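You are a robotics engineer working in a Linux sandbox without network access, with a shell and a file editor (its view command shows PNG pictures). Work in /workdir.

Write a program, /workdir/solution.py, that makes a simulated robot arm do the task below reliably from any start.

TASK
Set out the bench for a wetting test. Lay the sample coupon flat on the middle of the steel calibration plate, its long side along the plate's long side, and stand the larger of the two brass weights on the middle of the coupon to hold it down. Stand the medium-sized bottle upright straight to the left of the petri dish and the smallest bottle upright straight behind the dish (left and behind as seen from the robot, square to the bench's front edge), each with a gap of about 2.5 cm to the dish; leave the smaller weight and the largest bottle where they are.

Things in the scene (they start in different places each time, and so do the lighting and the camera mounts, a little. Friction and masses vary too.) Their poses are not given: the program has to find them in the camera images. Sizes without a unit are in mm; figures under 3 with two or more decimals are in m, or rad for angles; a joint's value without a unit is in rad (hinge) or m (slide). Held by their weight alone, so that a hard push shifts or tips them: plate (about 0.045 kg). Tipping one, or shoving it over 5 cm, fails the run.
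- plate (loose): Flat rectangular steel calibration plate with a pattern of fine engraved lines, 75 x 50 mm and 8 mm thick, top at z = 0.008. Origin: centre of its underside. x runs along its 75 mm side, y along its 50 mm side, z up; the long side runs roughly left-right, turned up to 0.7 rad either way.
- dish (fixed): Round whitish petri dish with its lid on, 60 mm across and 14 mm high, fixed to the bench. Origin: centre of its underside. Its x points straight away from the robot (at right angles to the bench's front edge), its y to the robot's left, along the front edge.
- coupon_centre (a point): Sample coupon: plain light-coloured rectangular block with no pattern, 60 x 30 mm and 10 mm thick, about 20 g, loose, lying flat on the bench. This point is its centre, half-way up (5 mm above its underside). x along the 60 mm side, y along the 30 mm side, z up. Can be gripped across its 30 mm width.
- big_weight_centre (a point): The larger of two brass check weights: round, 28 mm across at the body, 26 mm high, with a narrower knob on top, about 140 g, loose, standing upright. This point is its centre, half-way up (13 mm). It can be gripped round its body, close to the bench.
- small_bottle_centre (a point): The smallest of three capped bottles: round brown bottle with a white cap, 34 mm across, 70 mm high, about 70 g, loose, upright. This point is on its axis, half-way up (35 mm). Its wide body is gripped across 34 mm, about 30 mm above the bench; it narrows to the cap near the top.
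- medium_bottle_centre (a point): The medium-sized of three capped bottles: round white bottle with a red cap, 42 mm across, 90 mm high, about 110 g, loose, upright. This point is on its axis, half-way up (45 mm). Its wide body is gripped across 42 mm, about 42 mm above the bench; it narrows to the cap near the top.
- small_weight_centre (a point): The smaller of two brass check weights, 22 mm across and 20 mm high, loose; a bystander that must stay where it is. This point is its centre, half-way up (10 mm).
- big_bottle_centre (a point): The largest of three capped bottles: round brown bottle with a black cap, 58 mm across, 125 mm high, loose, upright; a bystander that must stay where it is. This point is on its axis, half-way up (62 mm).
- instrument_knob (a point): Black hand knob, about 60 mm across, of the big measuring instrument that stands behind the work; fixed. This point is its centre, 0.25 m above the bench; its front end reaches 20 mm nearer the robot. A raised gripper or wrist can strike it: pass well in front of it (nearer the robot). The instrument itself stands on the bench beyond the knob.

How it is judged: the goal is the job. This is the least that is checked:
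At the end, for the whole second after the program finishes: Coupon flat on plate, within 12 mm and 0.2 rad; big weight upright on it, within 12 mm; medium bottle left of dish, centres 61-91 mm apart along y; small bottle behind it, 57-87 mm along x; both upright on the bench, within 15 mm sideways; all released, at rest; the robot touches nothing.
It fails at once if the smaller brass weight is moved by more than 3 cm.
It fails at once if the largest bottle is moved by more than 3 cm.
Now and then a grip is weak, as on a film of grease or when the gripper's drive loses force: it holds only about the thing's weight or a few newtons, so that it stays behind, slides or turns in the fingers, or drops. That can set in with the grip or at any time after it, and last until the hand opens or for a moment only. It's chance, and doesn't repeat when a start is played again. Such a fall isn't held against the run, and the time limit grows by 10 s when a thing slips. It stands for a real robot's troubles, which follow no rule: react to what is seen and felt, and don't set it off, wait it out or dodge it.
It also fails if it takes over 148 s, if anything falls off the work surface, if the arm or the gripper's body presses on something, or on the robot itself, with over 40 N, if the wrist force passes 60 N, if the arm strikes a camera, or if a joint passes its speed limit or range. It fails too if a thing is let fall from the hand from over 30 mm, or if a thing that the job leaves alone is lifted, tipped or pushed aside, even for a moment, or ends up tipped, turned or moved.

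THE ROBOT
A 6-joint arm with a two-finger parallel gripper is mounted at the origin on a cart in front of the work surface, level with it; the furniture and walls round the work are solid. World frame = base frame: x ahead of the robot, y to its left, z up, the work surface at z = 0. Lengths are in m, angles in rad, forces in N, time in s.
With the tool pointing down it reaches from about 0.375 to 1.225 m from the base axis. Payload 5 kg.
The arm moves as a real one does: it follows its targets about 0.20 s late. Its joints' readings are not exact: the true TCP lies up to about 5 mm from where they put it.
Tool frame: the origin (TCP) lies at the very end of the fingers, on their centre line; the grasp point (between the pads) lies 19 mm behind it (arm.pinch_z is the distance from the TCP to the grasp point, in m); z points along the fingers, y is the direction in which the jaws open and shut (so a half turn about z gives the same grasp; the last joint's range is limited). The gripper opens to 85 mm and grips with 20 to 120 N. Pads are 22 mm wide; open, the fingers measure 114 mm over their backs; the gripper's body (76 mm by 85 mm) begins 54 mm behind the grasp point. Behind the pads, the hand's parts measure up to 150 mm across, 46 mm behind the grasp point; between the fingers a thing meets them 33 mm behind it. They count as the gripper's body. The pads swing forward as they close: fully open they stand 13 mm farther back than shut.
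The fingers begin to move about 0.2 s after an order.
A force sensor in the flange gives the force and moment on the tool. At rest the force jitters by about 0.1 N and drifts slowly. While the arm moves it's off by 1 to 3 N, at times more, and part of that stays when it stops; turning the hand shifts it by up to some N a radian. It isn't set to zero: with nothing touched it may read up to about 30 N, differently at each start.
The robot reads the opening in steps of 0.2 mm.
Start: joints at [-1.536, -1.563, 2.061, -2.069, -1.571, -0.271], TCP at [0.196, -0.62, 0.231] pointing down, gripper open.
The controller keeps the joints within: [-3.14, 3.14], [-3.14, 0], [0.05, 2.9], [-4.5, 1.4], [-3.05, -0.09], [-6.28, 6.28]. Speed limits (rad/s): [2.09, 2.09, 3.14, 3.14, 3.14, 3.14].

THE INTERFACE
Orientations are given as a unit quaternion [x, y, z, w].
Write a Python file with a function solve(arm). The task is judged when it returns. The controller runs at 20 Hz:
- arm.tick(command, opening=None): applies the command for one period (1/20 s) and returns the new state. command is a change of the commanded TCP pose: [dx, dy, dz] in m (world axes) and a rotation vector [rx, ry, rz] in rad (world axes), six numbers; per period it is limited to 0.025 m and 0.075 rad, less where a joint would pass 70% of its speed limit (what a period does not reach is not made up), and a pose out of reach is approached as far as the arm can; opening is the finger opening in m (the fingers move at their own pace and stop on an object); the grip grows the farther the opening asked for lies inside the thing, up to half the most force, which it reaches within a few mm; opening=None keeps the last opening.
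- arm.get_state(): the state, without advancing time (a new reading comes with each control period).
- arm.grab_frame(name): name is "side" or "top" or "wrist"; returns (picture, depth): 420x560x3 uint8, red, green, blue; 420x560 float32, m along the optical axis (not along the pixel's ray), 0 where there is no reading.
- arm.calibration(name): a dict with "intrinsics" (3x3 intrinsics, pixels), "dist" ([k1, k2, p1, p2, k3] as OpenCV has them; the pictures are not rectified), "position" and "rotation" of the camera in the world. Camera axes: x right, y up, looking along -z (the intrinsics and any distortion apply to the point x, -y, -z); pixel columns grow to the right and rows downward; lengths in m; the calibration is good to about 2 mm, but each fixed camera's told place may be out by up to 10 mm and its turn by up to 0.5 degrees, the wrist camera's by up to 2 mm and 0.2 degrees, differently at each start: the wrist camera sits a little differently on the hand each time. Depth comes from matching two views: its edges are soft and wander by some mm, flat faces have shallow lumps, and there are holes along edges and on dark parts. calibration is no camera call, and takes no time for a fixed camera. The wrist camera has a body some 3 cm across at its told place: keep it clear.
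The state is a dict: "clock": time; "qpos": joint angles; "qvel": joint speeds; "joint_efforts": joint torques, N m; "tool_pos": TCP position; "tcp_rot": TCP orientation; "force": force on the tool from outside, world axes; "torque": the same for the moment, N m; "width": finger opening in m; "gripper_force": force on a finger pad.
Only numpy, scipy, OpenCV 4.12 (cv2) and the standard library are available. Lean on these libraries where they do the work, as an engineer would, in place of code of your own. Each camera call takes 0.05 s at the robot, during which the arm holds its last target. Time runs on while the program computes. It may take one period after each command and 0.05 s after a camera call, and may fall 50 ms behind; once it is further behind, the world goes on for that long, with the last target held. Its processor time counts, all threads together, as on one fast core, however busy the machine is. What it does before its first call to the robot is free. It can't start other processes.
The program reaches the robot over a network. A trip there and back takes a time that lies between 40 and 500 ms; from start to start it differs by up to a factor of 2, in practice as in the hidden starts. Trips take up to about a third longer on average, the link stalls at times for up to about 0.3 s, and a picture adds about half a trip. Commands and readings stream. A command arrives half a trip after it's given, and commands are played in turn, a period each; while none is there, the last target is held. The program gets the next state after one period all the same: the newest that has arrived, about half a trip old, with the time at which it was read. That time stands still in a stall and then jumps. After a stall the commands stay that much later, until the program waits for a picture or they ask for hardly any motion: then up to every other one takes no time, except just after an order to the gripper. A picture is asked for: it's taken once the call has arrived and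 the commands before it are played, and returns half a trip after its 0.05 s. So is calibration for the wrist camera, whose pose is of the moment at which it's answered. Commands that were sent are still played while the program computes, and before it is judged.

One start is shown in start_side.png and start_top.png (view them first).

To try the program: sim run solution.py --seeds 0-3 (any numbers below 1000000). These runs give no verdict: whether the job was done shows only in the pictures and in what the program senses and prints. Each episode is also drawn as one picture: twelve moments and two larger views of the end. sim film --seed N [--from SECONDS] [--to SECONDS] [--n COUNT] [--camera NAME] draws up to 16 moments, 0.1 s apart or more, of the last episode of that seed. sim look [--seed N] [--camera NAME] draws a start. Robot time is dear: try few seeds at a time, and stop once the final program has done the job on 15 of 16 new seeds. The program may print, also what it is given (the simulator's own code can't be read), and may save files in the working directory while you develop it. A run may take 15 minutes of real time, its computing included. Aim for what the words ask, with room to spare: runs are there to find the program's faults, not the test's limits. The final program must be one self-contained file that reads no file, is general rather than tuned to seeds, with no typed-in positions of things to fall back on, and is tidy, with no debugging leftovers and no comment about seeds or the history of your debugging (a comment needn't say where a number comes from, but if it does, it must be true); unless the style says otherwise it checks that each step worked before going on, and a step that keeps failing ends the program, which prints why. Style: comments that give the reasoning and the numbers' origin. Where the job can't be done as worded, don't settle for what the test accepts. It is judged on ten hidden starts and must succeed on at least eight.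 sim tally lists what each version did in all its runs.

View /workdir/start_side.png

View /workdir/start_top.png

```bash
cd /workdir; ls -la; sim --help; sim run --help; sim look --help; sim film --help; python3 -V; nproc
```

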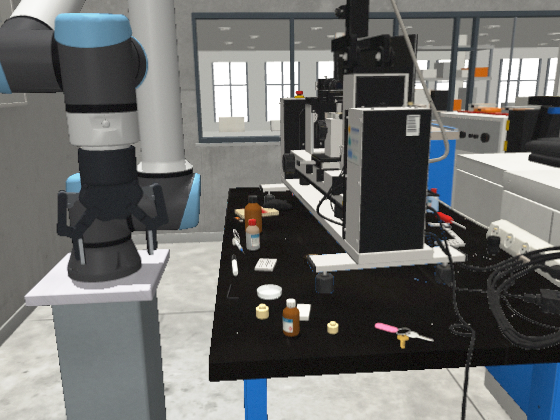

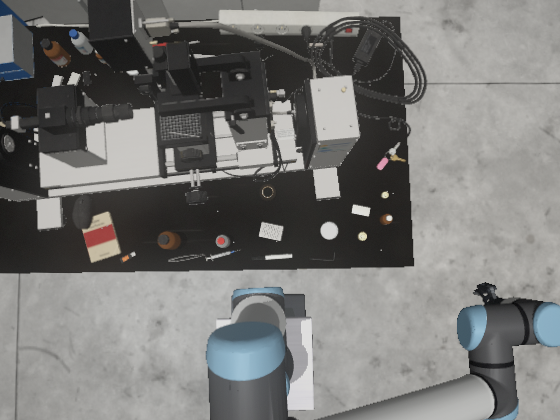

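```text
total 664
drwxr-xr-x  3 agent agent   4096 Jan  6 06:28 .
drwxr-xr-x 23 root  root    4096 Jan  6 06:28 ..
drwxr-xr-x  2 agent agent   4096 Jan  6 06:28 pics
-rw-r--r--  1 agent agent 373923 Jan  1  1970 start_side.png
-rw-r--r--  1 agent agent 287750 Jan  1  1970 start_top.png
usage: sim [-h] {run,look,film,tally} ...

positional arguments:
  {run,look,film,tally}

options:
  -h, --help            show this help message and exit
usage: sim run [-h] [--seeds SEEDS] [--film] program

positional arguments:
  program

options:
  -h, --help     show this help message and exit
  --seeds SEEDS
  --film
usage: sim look [-h] [--seed SEED] [--camera CAMERA]

options:
  -h, --help       show this help message and exit
  --seed SEED
  --camera CAMERA
usage: sim film [-h] [--seed SEED] [--from START] [--to STOP] [--n N]
                [--camera CAMERA]

options:
  -h, --help       show this help message and exit
  --seed SEED
  --from START
  --to STOP
  --n N
  --camera CAMERA
Python 3.13.15
4
```

```bash
cd /workdir; for s in 1 2 3 4 5 6; do sim look --seed $s --camera top; done; sim look --seed 1 --camera wrist; sim look --seed 1; ls pics; sim tally
```

```text
picture: /workdir/pics/look_1.png
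picture: /workdir/pics/look_2.png
picture: /workdir/pics/look_3.png
picture: /workdir/pics/look_4.png
picture: /workdir/pics/look_5.png
picture: /workdir/pics/look_6.png
picture: /workdir/pics/look_7.png
picture: /workdir/pics/look_8.png
look_1.png
look_2.png
look_3.png
look_4.png
look_5.png
look_6.png
look_7.png
look_8.png
no runs yet
```

```bash
cd /workdir; python3 -c "
import cv2,numpy as np
ims=[cv2.imread(f'pics/look_{i}.png') for i in range(1,9)]
print([i.shape for i in ims])
c=[cv2.resize(i[140:290,60:430],None,fx=2.4,fy=2.4,interpolation=cv2.INTER_CUBIC) for i in ims[:6]]
cv2.imwrite('m.png',np.vstack([np.hstack(c[i:i+2]) for i in (0,2,4)]))
"
```

View /workdir/m.png

View /workdir/pics/look_7.png

```text
[(420, 560, 3), (420, 560, 3), (420, 560, 3), (420, 560, 3), (420, 560, 3), (420, 560, 3), (420, 560, 3), (420, 560, 3)]
```

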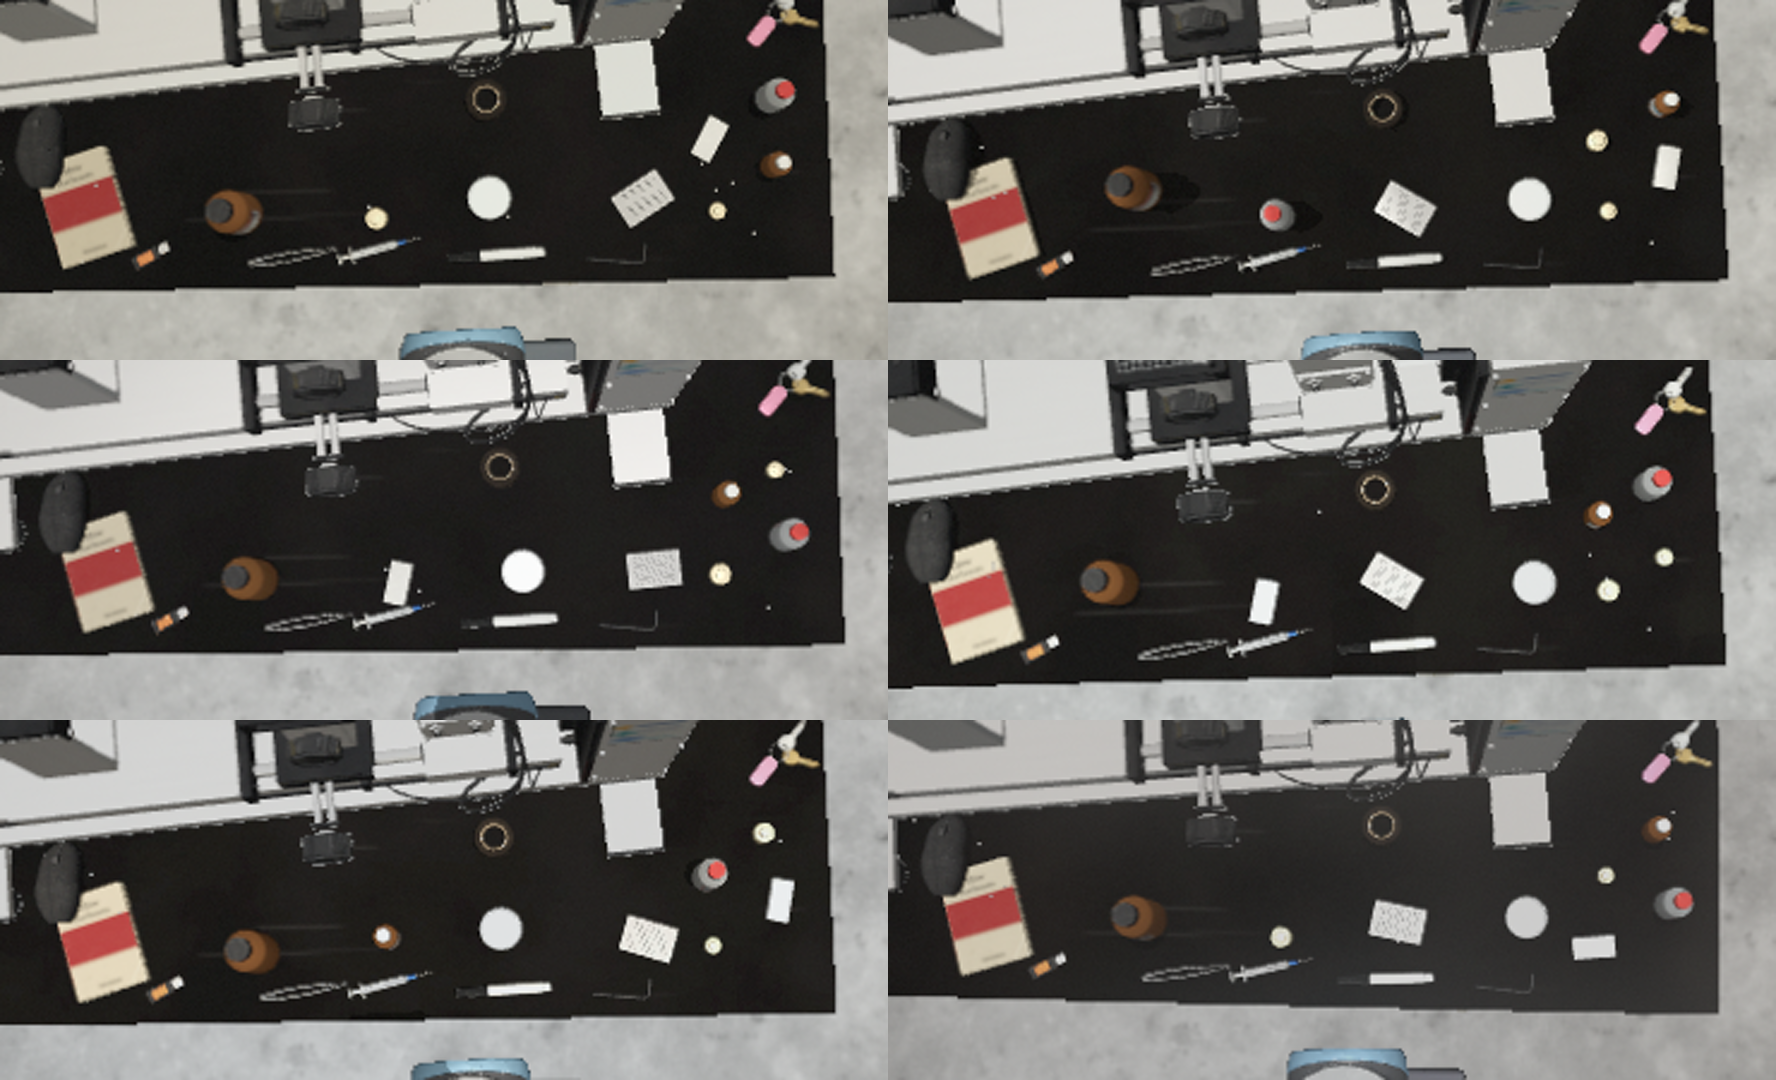

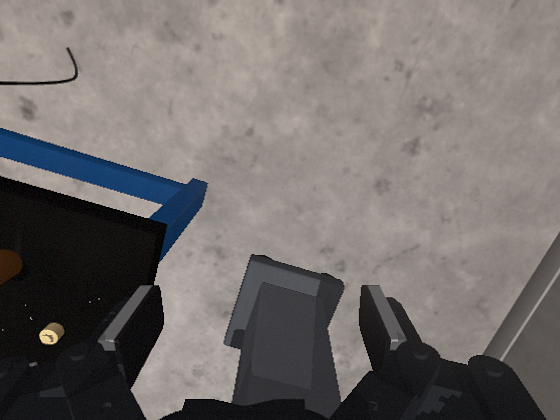

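```bash
cd /workdir; mkdir -p d; cat > probe0.py <<'E'
import numpy as np,pickle,time
def solve(arm):
    s=arm.get_state(); print(s, arm.pinch_z, [a for a in dir(arm) if a[0]!='_'])
    out={'s':s}
    for n in ['top','side','wrist']:
        out[n]=(arm.grab_frame(n),arm.calibration(n)); print(n,out[n][1],arm.get_state()['clock'])
    out['top2']=[arm.grab_frame('top') for _ in range(3)]
    pickle.dump(out,open('d/p0.pkl','wb'))
E
sim run probe0.py --seeds 1
```

```text
seed 1: ran (2.43 s)
  peaks (forces smoothed over 0.04 s; joint_speed as a share of its limit): {'wrist_N': 0.02, 'joint_speed': 0.0}
  printed:
    {'clock': 0.0, 'qpos': array([-1.53599481, -1.56328625,  2.06120531, -2.06882034, -1.57079163,
           -0.27098517]), 'qvel': array([-5.27229621e-06,  1.66860363e-04, -4.79759415e-04,  3.27180689e-04,
            3.23074293e-04,  6.67614107e-04]), 'joint_efforts': array([ 1.40605533e-02, -4.23565589e+01, -4.14346746e+01, -4.12077577e+00,
            1.23227023e-02,  1.27217130e-02]), 'tool_pos': array([ 0.19568788, -0.61986876,  0.23133668]), 'tcp_rot': array([ 8.06549273e-01, -5.91166869e-01,  3.43206703e-05,  3.97654755e-05]), 'force': array([ 1.19265569, -9.11235062, -3.93786844]), 'torque': array([0.0316499 , 0.00403928, 0.02142522]), 'gripper_force': 0.0, 'width': 0.085424} 0.0187 ['Unreachable', 'calibration', 'get_state', 'grab_frame', 'pinch_z', 'tick']
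    top {'intrinsics': array([[433.02118667,   0.        , 276.60182696],
           [  0.        , 433.02118667, 208.41571424],
           [  0.        ,   0.        ,   1.        ]]), 'dist': array([-0.04759353,  0.        ,  0.        ,  0.        ,  0.        ]), 'position': array([ 0.36227001, -0.04856442,  1.46366091]), 'rotation': array([-0.02501201,  0.0272888 ,  0.71331408, -0.69986623])} 0.1333
    side {'intrinsics': array([[496.14699035,   0.        , 283.51844133],
           [  0.        , 496.14699035, 213.70952816],
           [  0.        ,   0.        ,   1.        ]]), 'dist': array([0.03202072, 0.        , 0.        , 0.        , 0.        ]), 'position': array([ 0.38884306, -1.328799  ,  0.50045893]), 'rotation': array([ 0.6025192 , -0.01803156, -0.03398479,  0.79717659])} 0.3083
    wrist {'intrinsics': array([[344.38412154,   0.        , 285.08934702],
           [  0.        , 344.38412154, 214.42664918],
           [  0.        ,   0.        ,   1.        ]]), 'dist': array([0.01594545, 0.        , 0.        , 0.        , 0.        ]), 'position': array([ 0.21248788, -0.70177402,  0.37395211]), 'rotation': array([ 0.02507822, -0.16303434,  0.97483176, -0.14997978])} 0.5667
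1 run
```

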